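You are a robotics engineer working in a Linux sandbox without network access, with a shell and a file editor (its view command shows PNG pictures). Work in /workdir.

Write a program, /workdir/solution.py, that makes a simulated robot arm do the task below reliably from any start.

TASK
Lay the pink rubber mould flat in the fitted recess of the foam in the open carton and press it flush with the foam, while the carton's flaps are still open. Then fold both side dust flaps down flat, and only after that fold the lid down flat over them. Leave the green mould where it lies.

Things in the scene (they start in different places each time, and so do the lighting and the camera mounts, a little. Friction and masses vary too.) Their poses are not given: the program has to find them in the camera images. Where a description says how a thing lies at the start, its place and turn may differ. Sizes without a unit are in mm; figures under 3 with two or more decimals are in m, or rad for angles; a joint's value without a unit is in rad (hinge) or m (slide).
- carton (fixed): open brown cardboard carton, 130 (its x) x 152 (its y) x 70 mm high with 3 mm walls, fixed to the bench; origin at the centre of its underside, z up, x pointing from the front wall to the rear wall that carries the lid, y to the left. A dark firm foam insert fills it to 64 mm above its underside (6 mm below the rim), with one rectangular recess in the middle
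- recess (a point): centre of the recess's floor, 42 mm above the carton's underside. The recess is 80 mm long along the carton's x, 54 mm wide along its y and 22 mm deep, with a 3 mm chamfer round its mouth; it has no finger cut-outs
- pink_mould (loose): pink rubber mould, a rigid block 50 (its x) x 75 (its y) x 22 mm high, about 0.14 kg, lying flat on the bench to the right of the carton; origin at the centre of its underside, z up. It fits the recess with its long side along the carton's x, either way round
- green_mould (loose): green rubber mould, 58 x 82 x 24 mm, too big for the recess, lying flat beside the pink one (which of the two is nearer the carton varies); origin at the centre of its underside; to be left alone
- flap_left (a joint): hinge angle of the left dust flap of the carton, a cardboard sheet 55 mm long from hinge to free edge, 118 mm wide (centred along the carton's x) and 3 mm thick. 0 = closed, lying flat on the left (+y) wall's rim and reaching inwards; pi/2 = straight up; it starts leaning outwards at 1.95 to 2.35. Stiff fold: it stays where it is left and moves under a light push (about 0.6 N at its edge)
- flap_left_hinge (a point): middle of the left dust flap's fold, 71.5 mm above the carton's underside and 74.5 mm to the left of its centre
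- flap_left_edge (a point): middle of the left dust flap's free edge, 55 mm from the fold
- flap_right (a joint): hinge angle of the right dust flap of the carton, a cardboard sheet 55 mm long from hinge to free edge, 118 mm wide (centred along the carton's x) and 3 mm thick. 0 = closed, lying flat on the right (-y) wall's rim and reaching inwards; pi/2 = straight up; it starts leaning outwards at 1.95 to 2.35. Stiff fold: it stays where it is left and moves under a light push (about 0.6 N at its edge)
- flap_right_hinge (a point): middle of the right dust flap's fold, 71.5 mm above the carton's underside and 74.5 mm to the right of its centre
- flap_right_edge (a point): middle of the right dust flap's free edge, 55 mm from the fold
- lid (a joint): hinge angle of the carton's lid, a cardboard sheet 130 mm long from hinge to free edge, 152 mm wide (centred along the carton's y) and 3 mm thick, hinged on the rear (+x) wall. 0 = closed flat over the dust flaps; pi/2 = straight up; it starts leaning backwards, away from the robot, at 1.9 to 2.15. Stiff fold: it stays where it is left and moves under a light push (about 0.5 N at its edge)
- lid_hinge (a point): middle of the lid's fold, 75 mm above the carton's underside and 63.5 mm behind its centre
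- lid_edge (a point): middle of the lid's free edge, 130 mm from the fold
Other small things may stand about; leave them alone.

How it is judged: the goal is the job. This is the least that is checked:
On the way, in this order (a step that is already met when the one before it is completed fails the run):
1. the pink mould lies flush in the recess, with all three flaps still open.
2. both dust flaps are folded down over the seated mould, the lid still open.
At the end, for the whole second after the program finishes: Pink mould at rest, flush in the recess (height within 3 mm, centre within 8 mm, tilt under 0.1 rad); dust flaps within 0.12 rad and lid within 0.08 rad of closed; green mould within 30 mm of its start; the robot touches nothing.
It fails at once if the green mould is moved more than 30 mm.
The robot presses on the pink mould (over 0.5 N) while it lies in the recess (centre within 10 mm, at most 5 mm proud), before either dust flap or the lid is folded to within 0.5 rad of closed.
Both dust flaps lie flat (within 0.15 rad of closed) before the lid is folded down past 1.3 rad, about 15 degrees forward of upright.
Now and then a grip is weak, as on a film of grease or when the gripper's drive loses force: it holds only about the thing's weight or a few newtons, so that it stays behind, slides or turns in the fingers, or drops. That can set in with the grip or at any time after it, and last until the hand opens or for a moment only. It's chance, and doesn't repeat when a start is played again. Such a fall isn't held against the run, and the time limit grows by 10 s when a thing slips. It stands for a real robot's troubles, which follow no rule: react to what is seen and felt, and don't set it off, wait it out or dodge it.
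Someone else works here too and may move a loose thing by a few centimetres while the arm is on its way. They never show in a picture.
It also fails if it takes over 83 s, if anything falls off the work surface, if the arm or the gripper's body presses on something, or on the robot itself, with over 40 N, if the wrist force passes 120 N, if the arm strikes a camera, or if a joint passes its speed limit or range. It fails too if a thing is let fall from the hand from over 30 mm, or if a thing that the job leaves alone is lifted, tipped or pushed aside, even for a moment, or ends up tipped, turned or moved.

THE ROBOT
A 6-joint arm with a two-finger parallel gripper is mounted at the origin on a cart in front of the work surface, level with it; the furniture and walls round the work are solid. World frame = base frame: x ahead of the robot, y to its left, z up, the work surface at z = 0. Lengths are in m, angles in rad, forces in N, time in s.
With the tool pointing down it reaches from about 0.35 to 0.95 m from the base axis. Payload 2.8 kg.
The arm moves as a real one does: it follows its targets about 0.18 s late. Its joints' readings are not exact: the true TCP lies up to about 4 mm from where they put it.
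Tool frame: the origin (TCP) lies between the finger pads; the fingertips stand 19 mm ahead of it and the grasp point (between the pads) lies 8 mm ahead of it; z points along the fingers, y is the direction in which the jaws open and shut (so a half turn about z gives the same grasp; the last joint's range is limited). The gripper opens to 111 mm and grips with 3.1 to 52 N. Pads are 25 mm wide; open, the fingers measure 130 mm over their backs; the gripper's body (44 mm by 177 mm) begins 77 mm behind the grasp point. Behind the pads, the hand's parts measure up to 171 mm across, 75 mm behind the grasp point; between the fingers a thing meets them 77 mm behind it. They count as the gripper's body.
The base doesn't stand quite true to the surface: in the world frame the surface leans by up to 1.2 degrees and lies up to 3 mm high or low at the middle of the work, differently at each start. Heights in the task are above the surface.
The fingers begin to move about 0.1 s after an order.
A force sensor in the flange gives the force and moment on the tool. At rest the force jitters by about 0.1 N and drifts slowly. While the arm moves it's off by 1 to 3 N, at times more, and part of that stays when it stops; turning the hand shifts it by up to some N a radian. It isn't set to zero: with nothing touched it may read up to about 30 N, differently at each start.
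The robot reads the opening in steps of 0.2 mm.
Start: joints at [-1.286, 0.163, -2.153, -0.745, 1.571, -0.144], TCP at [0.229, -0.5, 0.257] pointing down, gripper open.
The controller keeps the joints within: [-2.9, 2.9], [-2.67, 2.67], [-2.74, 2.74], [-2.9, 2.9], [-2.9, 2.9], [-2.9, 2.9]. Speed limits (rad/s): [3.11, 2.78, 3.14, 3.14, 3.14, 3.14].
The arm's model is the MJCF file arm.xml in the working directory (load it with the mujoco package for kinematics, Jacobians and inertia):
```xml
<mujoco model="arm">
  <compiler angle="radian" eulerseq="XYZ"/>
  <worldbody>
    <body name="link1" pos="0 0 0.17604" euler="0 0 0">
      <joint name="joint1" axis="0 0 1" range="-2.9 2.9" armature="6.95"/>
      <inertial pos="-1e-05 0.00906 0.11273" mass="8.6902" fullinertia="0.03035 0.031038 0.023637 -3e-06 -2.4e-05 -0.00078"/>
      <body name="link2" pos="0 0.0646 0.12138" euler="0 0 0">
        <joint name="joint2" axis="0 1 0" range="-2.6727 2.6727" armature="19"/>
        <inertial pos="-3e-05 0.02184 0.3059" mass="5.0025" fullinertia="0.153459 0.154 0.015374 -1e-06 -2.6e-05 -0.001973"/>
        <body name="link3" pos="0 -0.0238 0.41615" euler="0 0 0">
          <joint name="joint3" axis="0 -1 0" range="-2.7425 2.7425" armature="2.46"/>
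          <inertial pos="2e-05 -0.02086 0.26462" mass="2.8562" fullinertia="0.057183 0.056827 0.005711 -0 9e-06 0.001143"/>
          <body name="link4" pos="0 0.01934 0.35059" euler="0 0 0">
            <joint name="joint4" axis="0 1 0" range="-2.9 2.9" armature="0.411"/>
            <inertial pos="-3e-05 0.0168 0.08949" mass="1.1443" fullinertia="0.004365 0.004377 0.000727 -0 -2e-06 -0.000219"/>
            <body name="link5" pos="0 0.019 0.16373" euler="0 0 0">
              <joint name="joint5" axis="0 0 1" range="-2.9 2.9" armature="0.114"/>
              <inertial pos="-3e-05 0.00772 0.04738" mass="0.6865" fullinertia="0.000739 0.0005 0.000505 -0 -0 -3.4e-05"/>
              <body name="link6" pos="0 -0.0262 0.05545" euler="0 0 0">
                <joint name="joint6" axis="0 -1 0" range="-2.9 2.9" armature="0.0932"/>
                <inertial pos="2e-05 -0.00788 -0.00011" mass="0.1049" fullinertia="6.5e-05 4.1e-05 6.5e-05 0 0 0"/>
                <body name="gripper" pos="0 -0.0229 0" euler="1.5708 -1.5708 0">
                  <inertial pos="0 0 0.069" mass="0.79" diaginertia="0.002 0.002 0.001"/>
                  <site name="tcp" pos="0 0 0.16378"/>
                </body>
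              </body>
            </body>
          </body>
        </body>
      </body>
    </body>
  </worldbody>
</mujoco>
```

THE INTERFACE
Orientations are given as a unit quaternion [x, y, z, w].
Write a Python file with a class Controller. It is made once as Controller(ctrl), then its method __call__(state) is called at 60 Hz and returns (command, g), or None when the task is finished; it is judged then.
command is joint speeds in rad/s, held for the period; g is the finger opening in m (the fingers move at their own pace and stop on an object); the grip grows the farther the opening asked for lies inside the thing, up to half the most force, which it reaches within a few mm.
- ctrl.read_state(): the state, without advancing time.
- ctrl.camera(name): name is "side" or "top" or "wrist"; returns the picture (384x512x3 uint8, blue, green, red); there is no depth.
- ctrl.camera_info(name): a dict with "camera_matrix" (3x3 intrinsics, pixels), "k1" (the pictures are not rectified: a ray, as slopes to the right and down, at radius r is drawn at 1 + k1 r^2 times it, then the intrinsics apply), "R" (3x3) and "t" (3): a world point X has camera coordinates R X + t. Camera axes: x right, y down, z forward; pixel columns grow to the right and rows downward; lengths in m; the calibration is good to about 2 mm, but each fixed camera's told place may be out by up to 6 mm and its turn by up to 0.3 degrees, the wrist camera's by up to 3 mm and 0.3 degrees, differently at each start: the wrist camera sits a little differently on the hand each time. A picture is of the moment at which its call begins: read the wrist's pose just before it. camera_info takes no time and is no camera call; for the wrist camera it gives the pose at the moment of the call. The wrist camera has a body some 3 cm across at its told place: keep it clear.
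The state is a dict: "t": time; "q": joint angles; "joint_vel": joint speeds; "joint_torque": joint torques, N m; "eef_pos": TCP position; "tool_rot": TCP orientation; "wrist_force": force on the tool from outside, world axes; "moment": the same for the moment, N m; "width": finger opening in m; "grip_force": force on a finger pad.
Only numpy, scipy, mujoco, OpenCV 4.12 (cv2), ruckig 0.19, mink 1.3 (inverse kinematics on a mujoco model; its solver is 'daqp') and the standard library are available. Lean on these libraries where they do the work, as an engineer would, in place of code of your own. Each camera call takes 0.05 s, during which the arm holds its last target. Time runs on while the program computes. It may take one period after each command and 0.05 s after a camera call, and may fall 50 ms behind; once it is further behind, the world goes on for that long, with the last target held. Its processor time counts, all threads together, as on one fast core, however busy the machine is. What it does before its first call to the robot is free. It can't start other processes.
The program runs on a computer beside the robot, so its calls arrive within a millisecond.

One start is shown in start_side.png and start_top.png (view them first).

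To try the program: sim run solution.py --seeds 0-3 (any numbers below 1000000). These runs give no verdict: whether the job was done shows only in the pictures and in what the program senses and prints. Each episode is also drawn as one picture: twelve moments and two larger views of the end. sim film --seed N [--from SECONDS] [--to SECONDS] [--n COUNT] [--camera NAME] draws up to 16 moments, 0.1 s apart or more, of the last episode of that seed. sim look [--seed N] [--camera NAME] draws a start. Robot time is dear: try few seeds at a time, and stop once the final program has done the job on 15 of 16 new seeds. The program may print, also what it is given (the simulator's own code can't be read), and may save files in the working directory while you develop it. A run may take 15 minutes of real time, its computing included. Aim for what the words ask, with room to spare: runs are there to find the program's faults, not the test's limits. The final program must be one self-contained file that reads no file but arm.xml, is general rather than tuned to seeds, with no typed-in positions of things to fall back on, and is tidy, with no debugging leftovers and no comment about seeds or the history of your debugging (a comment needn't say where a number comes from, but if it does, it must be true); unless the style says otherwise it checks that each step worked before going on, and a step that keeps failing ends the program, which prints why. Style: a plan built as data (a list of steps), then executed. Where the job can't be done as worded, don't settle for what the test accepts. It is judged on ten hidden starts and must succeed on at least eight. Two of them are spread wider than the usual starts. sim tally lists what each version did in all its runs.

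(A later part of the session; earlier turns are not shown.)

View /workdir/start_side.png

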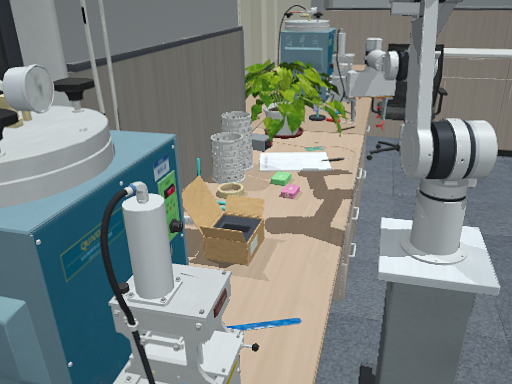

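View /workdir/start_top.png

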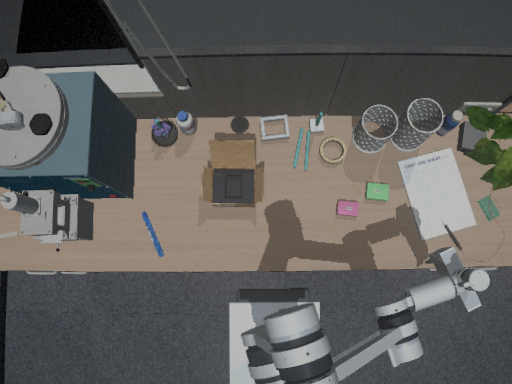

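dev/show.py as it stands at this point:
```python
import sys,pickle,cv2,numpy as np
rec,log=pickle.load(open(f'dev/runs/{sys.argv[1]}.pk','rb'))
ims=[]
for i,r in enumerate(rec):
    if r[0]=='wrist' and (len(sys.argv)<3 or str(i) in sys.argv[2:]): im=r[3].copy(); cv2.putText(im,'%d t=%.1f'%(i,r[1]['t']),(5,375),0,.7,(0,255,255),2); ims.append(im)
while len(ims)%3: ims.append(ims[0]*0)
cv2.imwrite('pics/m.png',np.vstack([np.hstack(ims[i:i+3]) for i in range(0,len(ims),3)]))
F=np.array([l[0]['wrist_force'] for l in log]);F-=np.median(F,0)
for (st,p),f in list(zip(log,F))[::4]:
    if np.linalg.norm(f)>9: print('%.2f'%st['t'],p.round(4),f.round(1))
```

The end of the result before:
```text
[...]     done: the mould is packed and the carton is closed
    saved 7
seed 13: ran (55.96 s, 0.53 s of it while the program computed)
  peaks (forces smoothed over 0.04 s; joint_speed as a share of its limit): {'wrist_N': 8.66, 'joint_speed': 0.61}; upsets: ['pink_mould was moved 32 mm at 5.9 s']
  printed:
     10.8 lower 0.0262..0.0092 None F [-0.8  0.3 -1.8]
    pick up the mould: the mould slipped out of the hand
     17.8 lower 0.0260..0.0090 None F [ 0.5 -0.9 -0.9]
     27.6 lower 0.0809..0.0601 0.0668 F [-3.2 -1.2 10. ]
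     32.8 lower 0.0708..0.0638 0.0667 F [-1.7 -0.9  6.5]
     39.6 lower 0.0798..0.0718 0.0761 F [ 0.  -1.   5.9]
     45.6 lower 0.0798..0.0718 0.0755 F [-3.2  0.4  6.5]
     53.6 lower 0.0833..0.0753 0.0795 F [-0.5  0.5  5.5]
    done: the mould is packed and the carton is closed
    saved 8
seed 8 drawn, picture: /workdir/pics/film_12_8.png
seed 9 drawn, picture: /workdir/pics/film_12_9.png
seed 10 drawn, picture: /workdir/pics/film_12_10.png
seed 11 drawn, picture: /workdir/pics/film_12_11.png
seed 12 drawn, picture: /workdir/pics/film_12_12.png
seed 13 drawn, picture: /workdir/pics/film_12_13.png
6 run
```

```bash
cd /workdir; python dev/show.py 8 >/dev/null; cp pics/m.png pics/m2.png; python dev/show.py 6 1 4 5 6 7 8 9 10 11 12 13 14 15 16 17 18 >/dev/null; python - <<'E'
import pickle
rec,log=pickle.load(open('dev/runs/8.pk','rb'))
for st,p in log[::3]:
    if 10.6<st['t']<13: print('%.2f'%st['t'],p.round(4),st['width'],st['grip_force'],st['wrist_force'].round(1))
E
```

View /workdir/pics/m.png

View /workdir/pics/m2.png

```text
10.65 [ 0.552  -0.2433  0.0092 -1.4763  0.    ] 0.065919 0.0 [-1.3 17.4  5.1]
10.70 [ 0.552  -0.2433  0.0092 -1.4763  0.    ] 0.065919 0.0 [-1.  17.8  5.5]
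10.75 [ 0.552  -0.2433  0.0092 -1.4763  0.    ] 0.065919 0.0 [-1.1 17.7  4.6]
10.80 [ 0.552  -0.2433  0.0092 -1.4763  0.    ] 0.065919 0.0 [-1.4 17.9  4. ]
10.85 [ 0.552  -0.2433  0.0092 -1.4763  0.    ] 0.065919 0.0 [-1.  18.3  4.5]
10.90 [ 0.552  -0.2433  0.0092 -1.4763  0.    ] 0.065919 0.0 [-1.2 17.8  4.4]
10.95 [ 0.552  -0.2433  0.0092 -1.4763  0.    ] 0.065481 0.0 [-0.9 18.2  4.9]
11.00 [ 0.552  -0.2433  0.0092 -1.4763  0.    ] 0.061758 0.0 [-0.8 18.3  4.6]
11.05 [ 0.552  -0.2433  0.0092 -1.4763  0.    ] 0.056502000000000004 0.0 [-1.4 18.2  4.6]
11.10 [ 0.552  -0.2433  0.0092 -1.4763  0.    ] 0.050589 0.20662418100982904 [-0.9 17.9  4.6]
11.15 [ 0.552  -0.2433  0.0092 -1.4763  0.    ] 0.050370000000000005 25.995278656482697 [-1.3 18.   4.7]
11.20 [ 0.552  -0.2433  0.0092 -1.4763  0.    ] 0.050370000000000005 25.995416343212128 [-1.4 17.5  4.5]
11.38 [ 0.552  -0.2433  0.0092 -1.4763  0.    ] 0.050370000000000005 6.872138231992722 [-1.4 17.8  4.6]
11.43 [ 0.552  -0.2433  0.0098 -1.4763  0.    ] 0.050370000000000005 6.471768021583557 [-1.5 17.4  4.8]
11.48 [ 0.552  -0.2433  0.0123 -1.4763  0.    ] 0.050370000000000005 6.4268609136343 [-1.8 17.7  4.6]
11.53 [ 0.552  -0.2433  0.0167 -1.4763  0.    ] 0.050370000000000005 6.420699879527092 [-1.5 17.6  5. ]
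11.58 [ 0.552  -0.2433  0.0216 -1.4763  0.    ] 0.050370000000000005 6.417204067111015 [-1.6 17.6  4.3]
11.63 [ 0.552  -0.2433  0.0254 -1.4763  0.    ] 0.050370000000000005 6.415965780615807 [-1.2 17.3  3.9]
11.68 [ 0.552  -0.2433  0.027  -1.4763  0.    ] 0.050370000000000005 6.419035568833351 [-1.7 16.6  3.4]
11.73 [ 0.552  -0.2433  0.0272 -1.4763  0.    ] 0.050370000000000005 6.417149975895882 [-1.8 18.8  3. ]
11.78 [ 0.552  -0.2433  0.0272 -1.4763  0.    ] 0.046209 0.0 [-2.1 18.3  5.4]
11.83 [ 0.552  -0.2433  0.0272 -1.4763  0.    ] 0.040734 0.0 [-1.2 17.7  4.7]
11.88 [ 0.552  -0.2433  0.0272 -1.4763  0.    ] 0.038982 0.0 [-0.6 16.9  5.4]
11.93 [ 0.552  -0.2433  0.0272 -1.4763  0.    ] 0.038325000000000005 0.0 [-0.4 18.   4.9]
11.98 [ 0.552  -0.2433  0.0272 -1.4763  0.    ] 0.038106 0.0 [-1.5 17.4  3.7]
12.03 [ 0.552  -0.2433  0.0272 -1.4763  0.    ] 0.038106 0.0 [-0.7 17.9  3.6]
12.08 [ 0.552  -0.2433  0.0272 -1.4763  0.    ] 0.038106 0.0 [-1.2 17.1  4.1]
12.18 [ 0.552  -0.2433  0.0272 -1.4763  0.    ] 0.038106 0.0 [-1.5 17.3  4.9]
12.23 [ 0.552  -0.2433  0.0272 -1.4763  0.    ] 0.038106 0.0 [-1.2 17.8  5. ]
12.28 [ 0.552  -0.2433  0.0272 -1.4763  0.    ] 0.038106 0.0 [-1.4 17.7  5.1]
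12.33 [ 0.552  -0.2433  0.0272 -1.4763  0.    ] 0.038106 0.0 [-1.6 17.9  4.6]
12.38 [ 0.552  -0.2433  0.0272 -1.4763  0.    ] 0.038106 0.0 [-1.5 17.9  4.8]
12.43 [ 0.552  -0.2433  0.0272 -1.4763  0.    ] 0.038106 0.0 [-1.7 18.1  5. ]
12.48 [ 0.552  -0.2433  0.0272 -1.4763  0.    ] 0.038106 0.0 [-1.5 18.1  4.9]
12.53 [ 0.552  -0.2433  0.0278 -1.4763  0.    ] 0.038106 0.0 [-1.7 17.9  4.6]
12.58 [ 0.552  -0.2433  0.0304 -1.4763  0.    ] 0.038106 0.0 [-1.3 18.   4.4]
12.63 [ 0.552  -0.2433  0.0361 -1.4763  0.    ] 0.038106 0.0 [-1.5 17.6  4.7]
12.68 [ 0.552  -0.2433  0.045  -1.4763  0.    ] 0.038106 0.0 [-1.5 17.2  4.6]
12.73 [ 0.552  -0.2433  0.0572 -1.4763  0.    ] 0.038106 0.0 [-1.6 18.1  3.6]
12.78 [ 0.552  -0.2433  0.0723 -1.4763  0.    ] 0.038106 0.0 [-1.2 18.1  3.6]
12.83 [ 0.552  -0.2433  0.0891 -1.4763  0.    ] 0.038106 0.0 [-1.  18.1  2.9]
12.88 [ 0.552  -0.2433  0.1061 -1.4763  0.    ] 0.038106 0.0 [-0.7 18.2  3. ]
12.93 [ 0.552  -0.2433  0.1218 -1.4763  0.    ] 0.038106 0.0 [-0.6 18.5  5.2]
12.98 [ 0.552  -0.2433  0.1347 -1.4763  0.    ] 0.038106 0.0 [-0.8 18.9  5.5]
```

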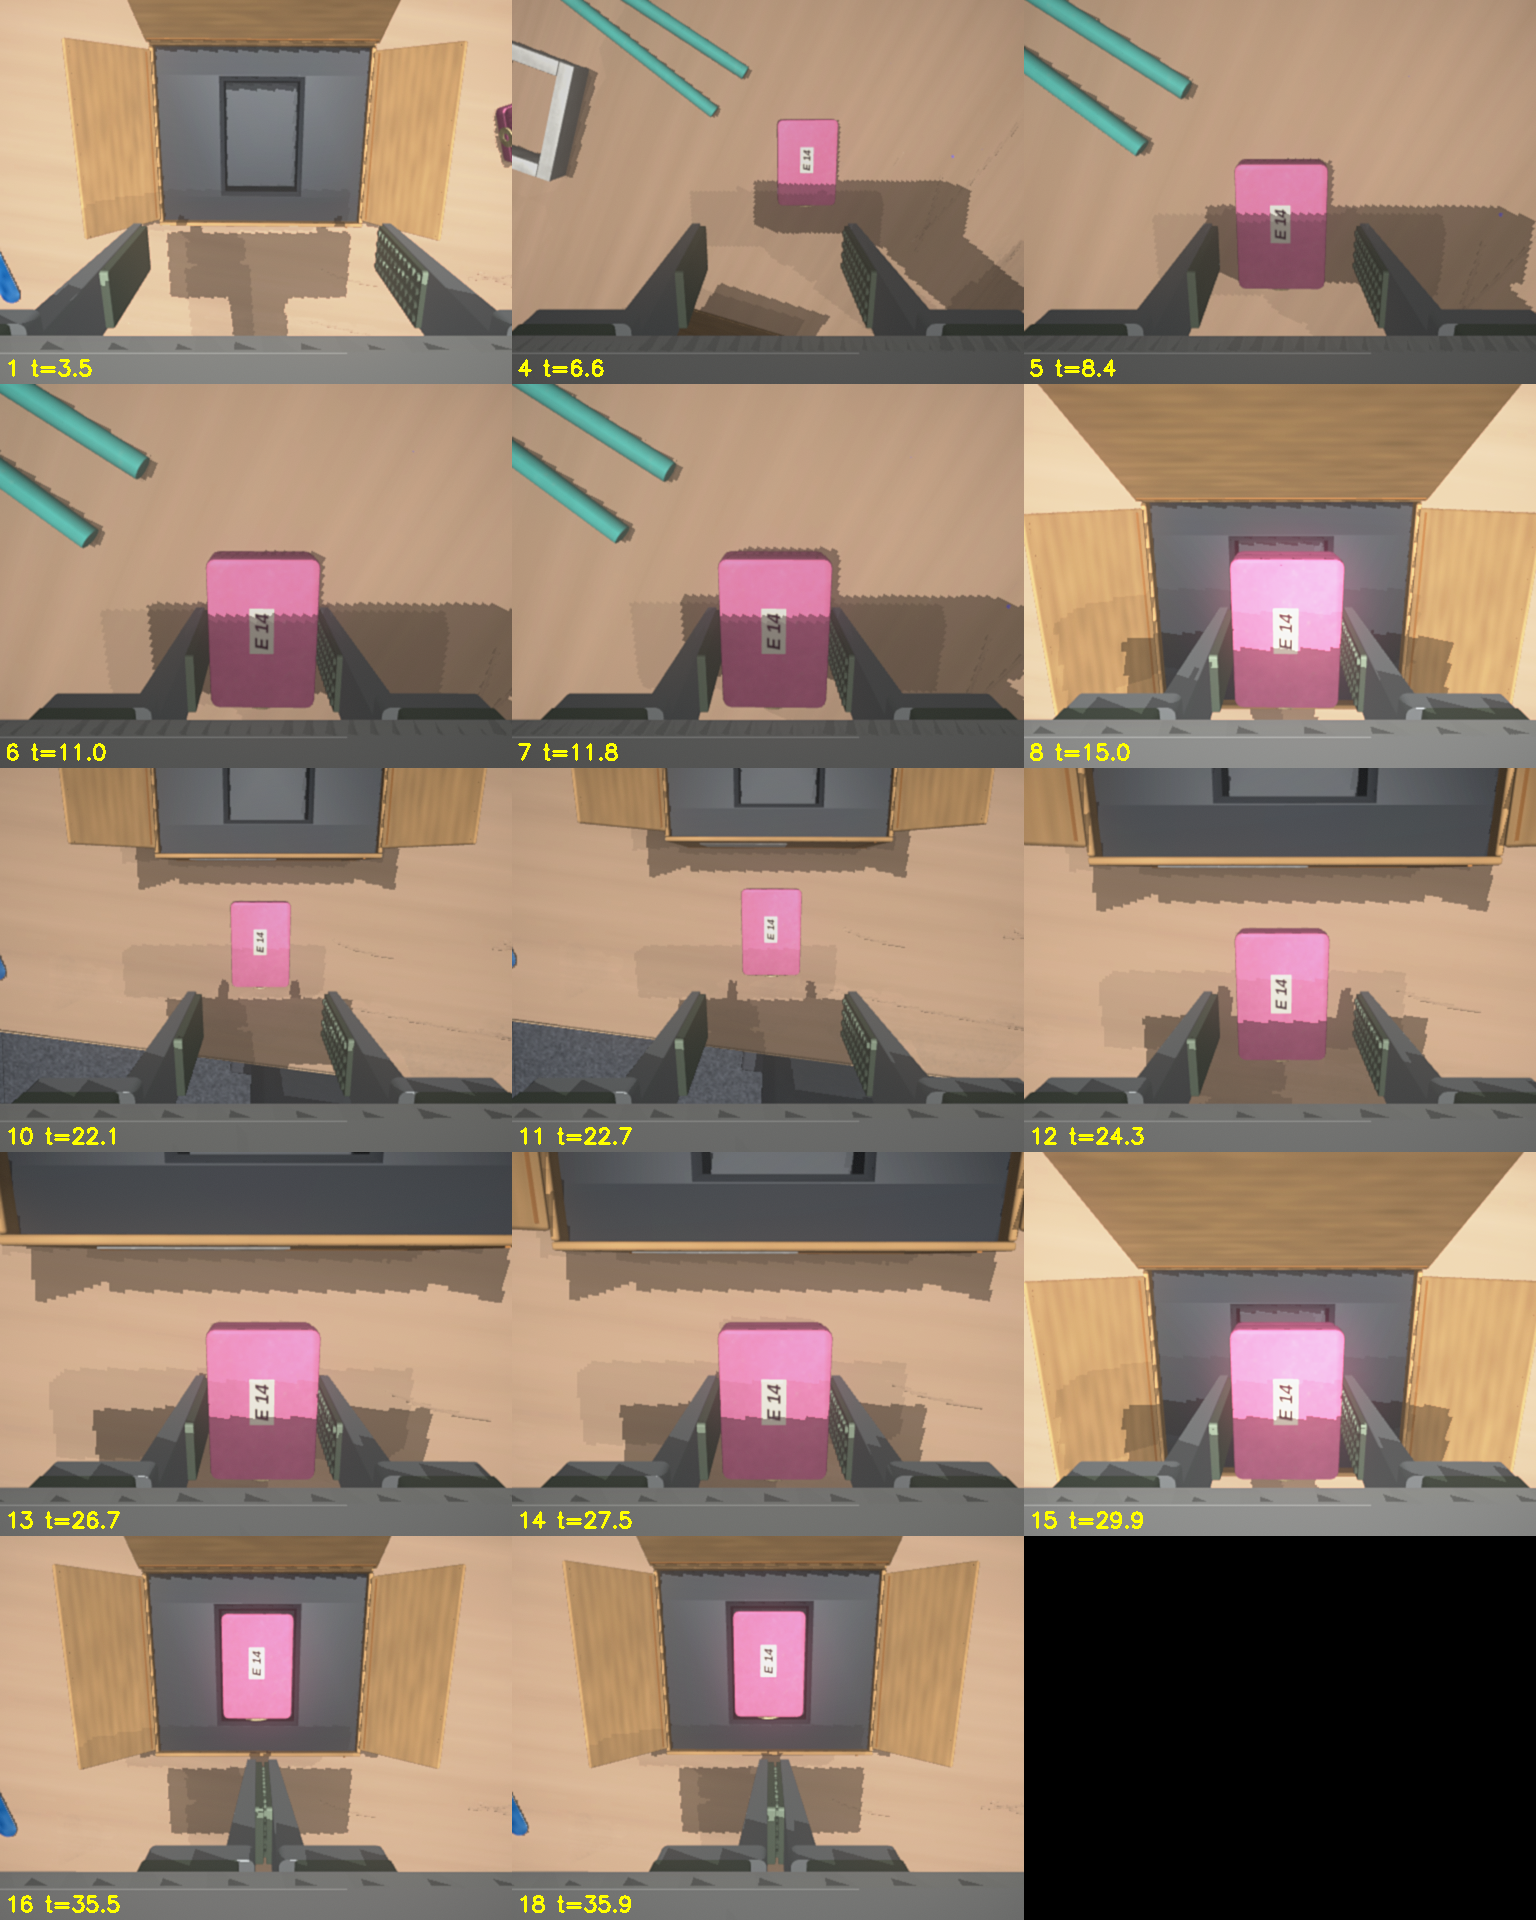

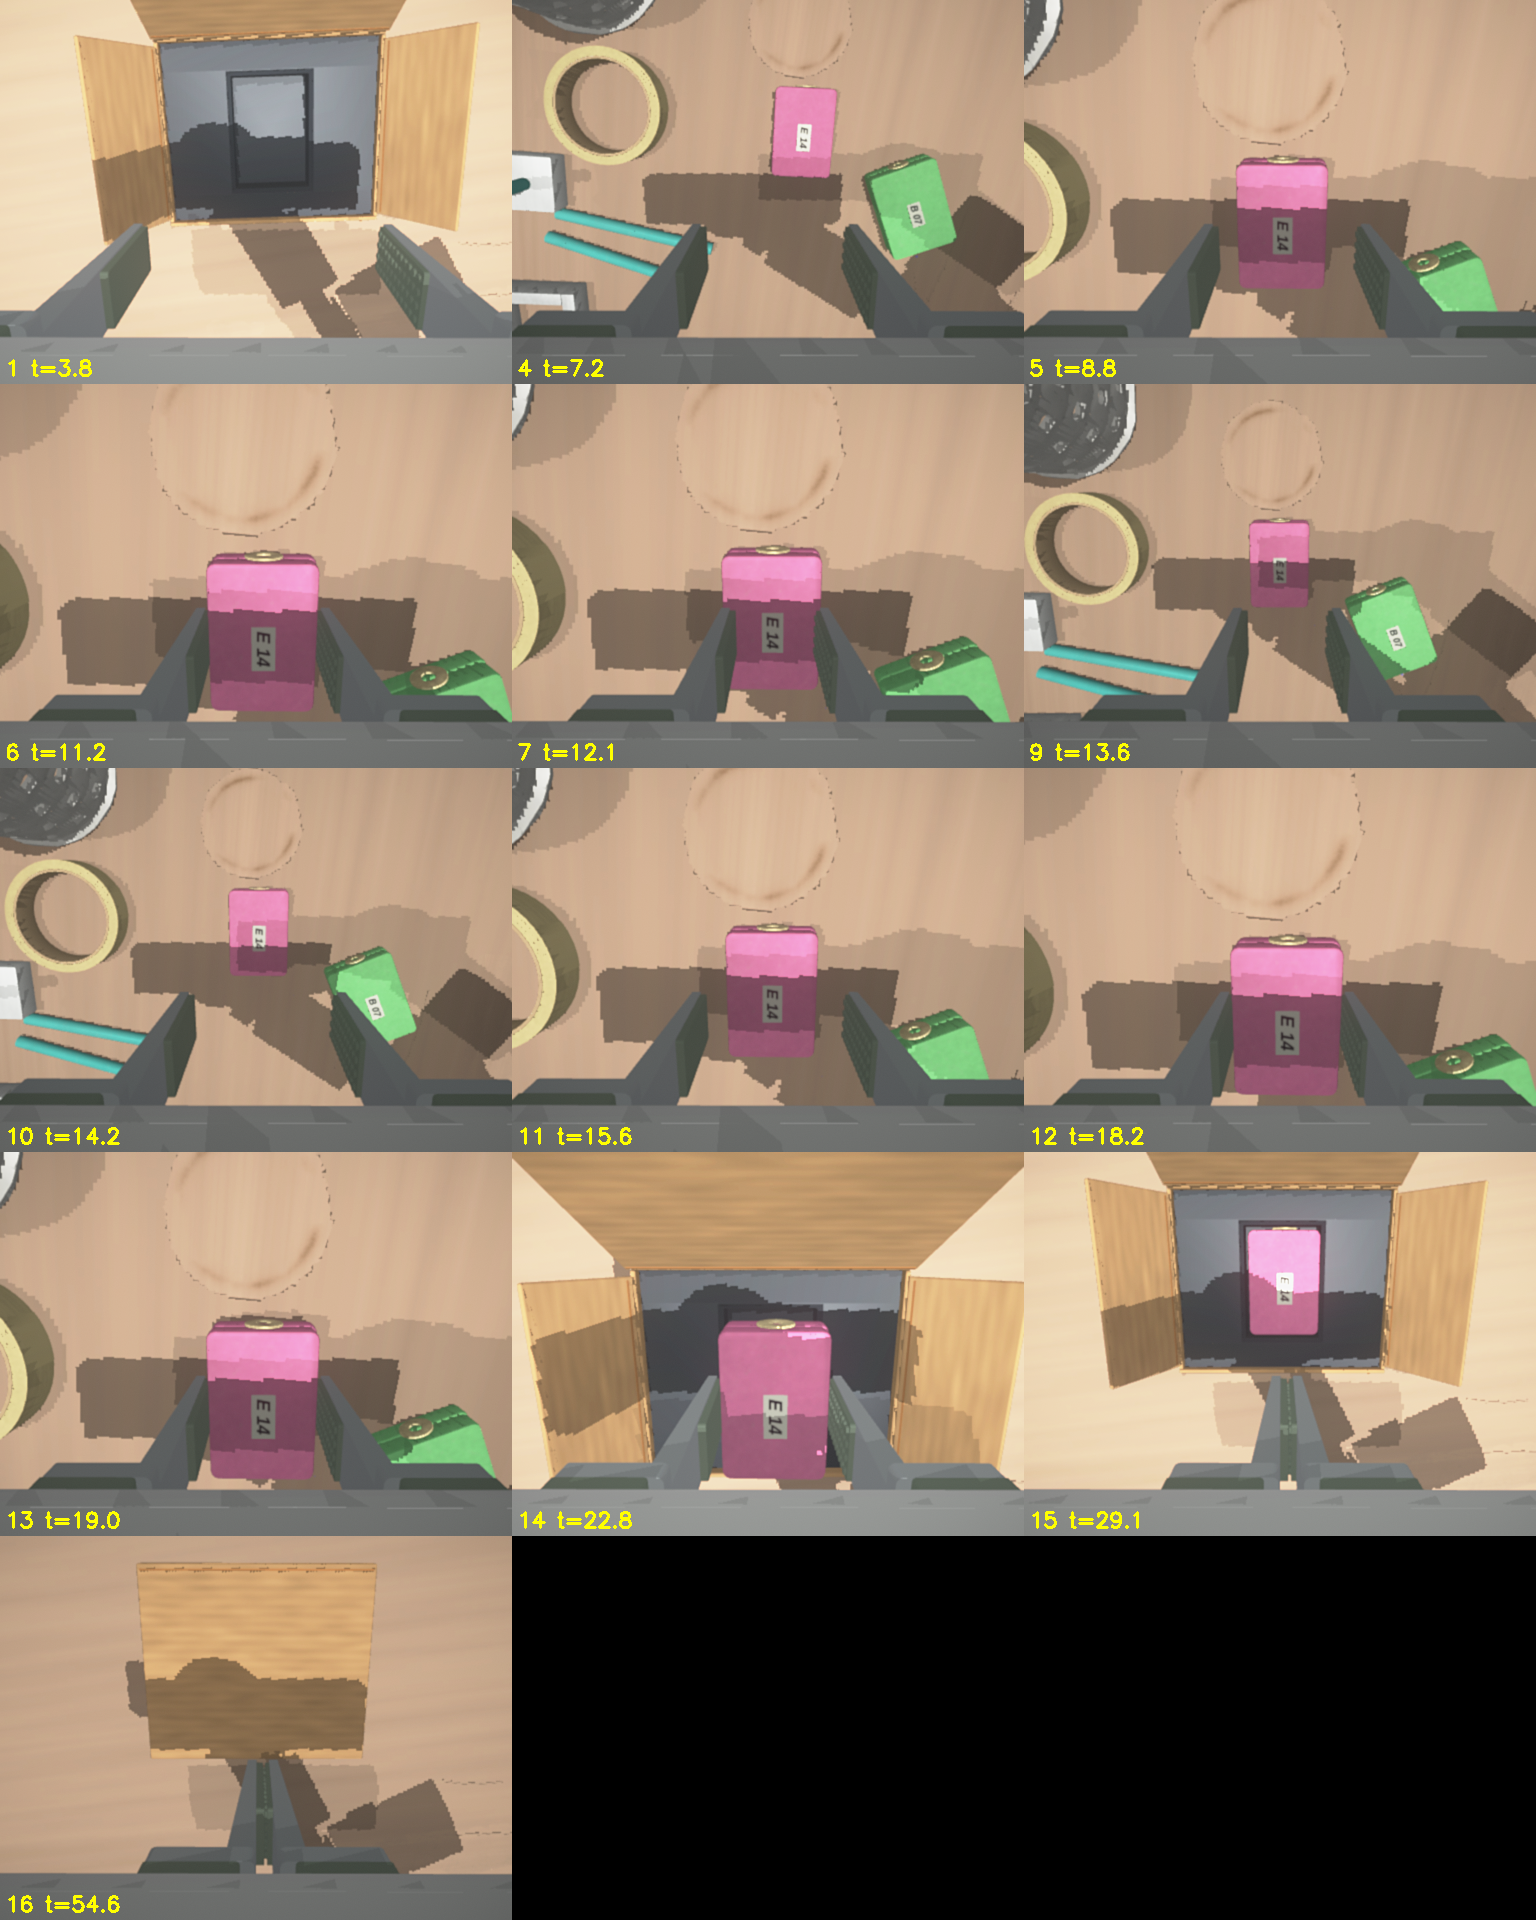

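```bash
cd /workdir; cat > dev/t5.py <<'E'
import pickle,cv2,numpy as np
np.set_printoptions(linewidth=250)
out=[]
for n,i in [(6,8),(6,16),(6,15),(0,6),(0,8),(1,6),(5,6),(8,14)]:
    im=pickle.load(open(f'dev/runs/{n}.pk','rb'))[0][i][3]
    b,g,r=cv2.split(cv2.GaussianBlur(im.astype('f4'),(0,0),.8)); m=(r+b)/2-g
    print(n,i,m[150 if i==16 else 195,190:232:2].round().astype(int),im[200,250]); print(m[150:185,230].round().astype(int))
    G=np.hypot(cv2.Sobel(m,5,1,0),cv2.Sobel(m,5,0,1))/8
    out.append(np.vstack([np.clip(m*2.5+30,0,255)[50:340,160:360],np.clip(G*20,0,255)[50:340,160:360]]))
cv2.imwrite('pics/m.png',np.hstack(out).astype('uint8'))
E
python dev/t5.py; python dev/show.py 5 >/dev/null; cp pics/m.png pics/m2.png; python dev/t5.py >/dev/null
```

View /workdir/pics/m.png

View /workdir/pics/m2.png

```text
6 8 [12 12 13 14 15 16 16 17 54 64 58 58 55 55 56 57 57 57 58 58 57] [236 191 247]
[10 11 14 16 16 17 17 16 15 14 15 15 15 15 15 18 27 43 55 59 58 58 60 64 69 69 59 50 48 51 54 55 56 57 58]
6 16 [ 4  5  5  6  6  6  6  8  8  9  8  8  9 13 16 18 42 71 70 71 72] [91 85 97]
[72 71 70 70 70 70 70 70 70 70 70 70 70 70 70 70 70 70 70 71 71 71 72 72 72 71 69 68 69 70 70 64 45 25 16]
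6 15 [11 11 12 13 14 15 15 18 58 63 59 58 56 55 55 56 57 57 58 57 56] [236 191 247]
[ 7  9 10 11 12 12 13 13 14 14 14 13 12 12 12 12 13 13 16 26 41 52 56 56 57 59 62 67 67 56 49 48 51 54 56]
0 6 [ 2  1  0  1  1  1  1  2 22 31 31 31 31 32 32 32 32 32 33 33 32] [ 84  64 108]
[ 2  2  2  2  2  2  2  2  2  1  1  1  1  2  2  2  2  3  8 18 27 31 32 32 31 31 30 31 31 32 33 34 34 33 33]
0 8 [ 1  1  0  0  0  0 -1  4 37 47 50 64 63 64 62 60 54 52 50 51 63] [128 100 167]
[ 1  1  1  1  0  0  1  1  1  1  1  1  1  0  0  0  0  4 15 32 47 55 58 56 52 47 46 48 57 66 62 51 43 42 43]
1 6 [ 2  1  1  0  5 53 69 68 68 68 69 69 69 69 69 70 69 69 68 67 68] [173 133 231]
[ 2  2  2  2  1  1  1  1  1  1  1  1  0  0  1  1  2  2  5 13 23 30 32 34 34 36 47 61 69 71 70 69 68 68 68]
5 6 [44 58 60 60 59 59 60 59 59 59 60 59 59 58 59 59 59 58 58 58 57] [123  90 170]
[4 4 4 4 4 4 4 4 4 4 4 4 4 4 4 4 4 5 5 5 5 5 5 5 5 5 4 4 4 4 4 4 4 4 5]
8 14 [ 2  2  2  2  2  3  3  5 34 57 59 60 60 60 59 61 61 62 63 63 61] [154 119 207]
[ 2  2  2  2  3  3  3  3  3  3  3  3  3  4  4  3  3  7 20 36 47 51 53 55 54 51 49 49 51 54 60 64 64 64 63]
```

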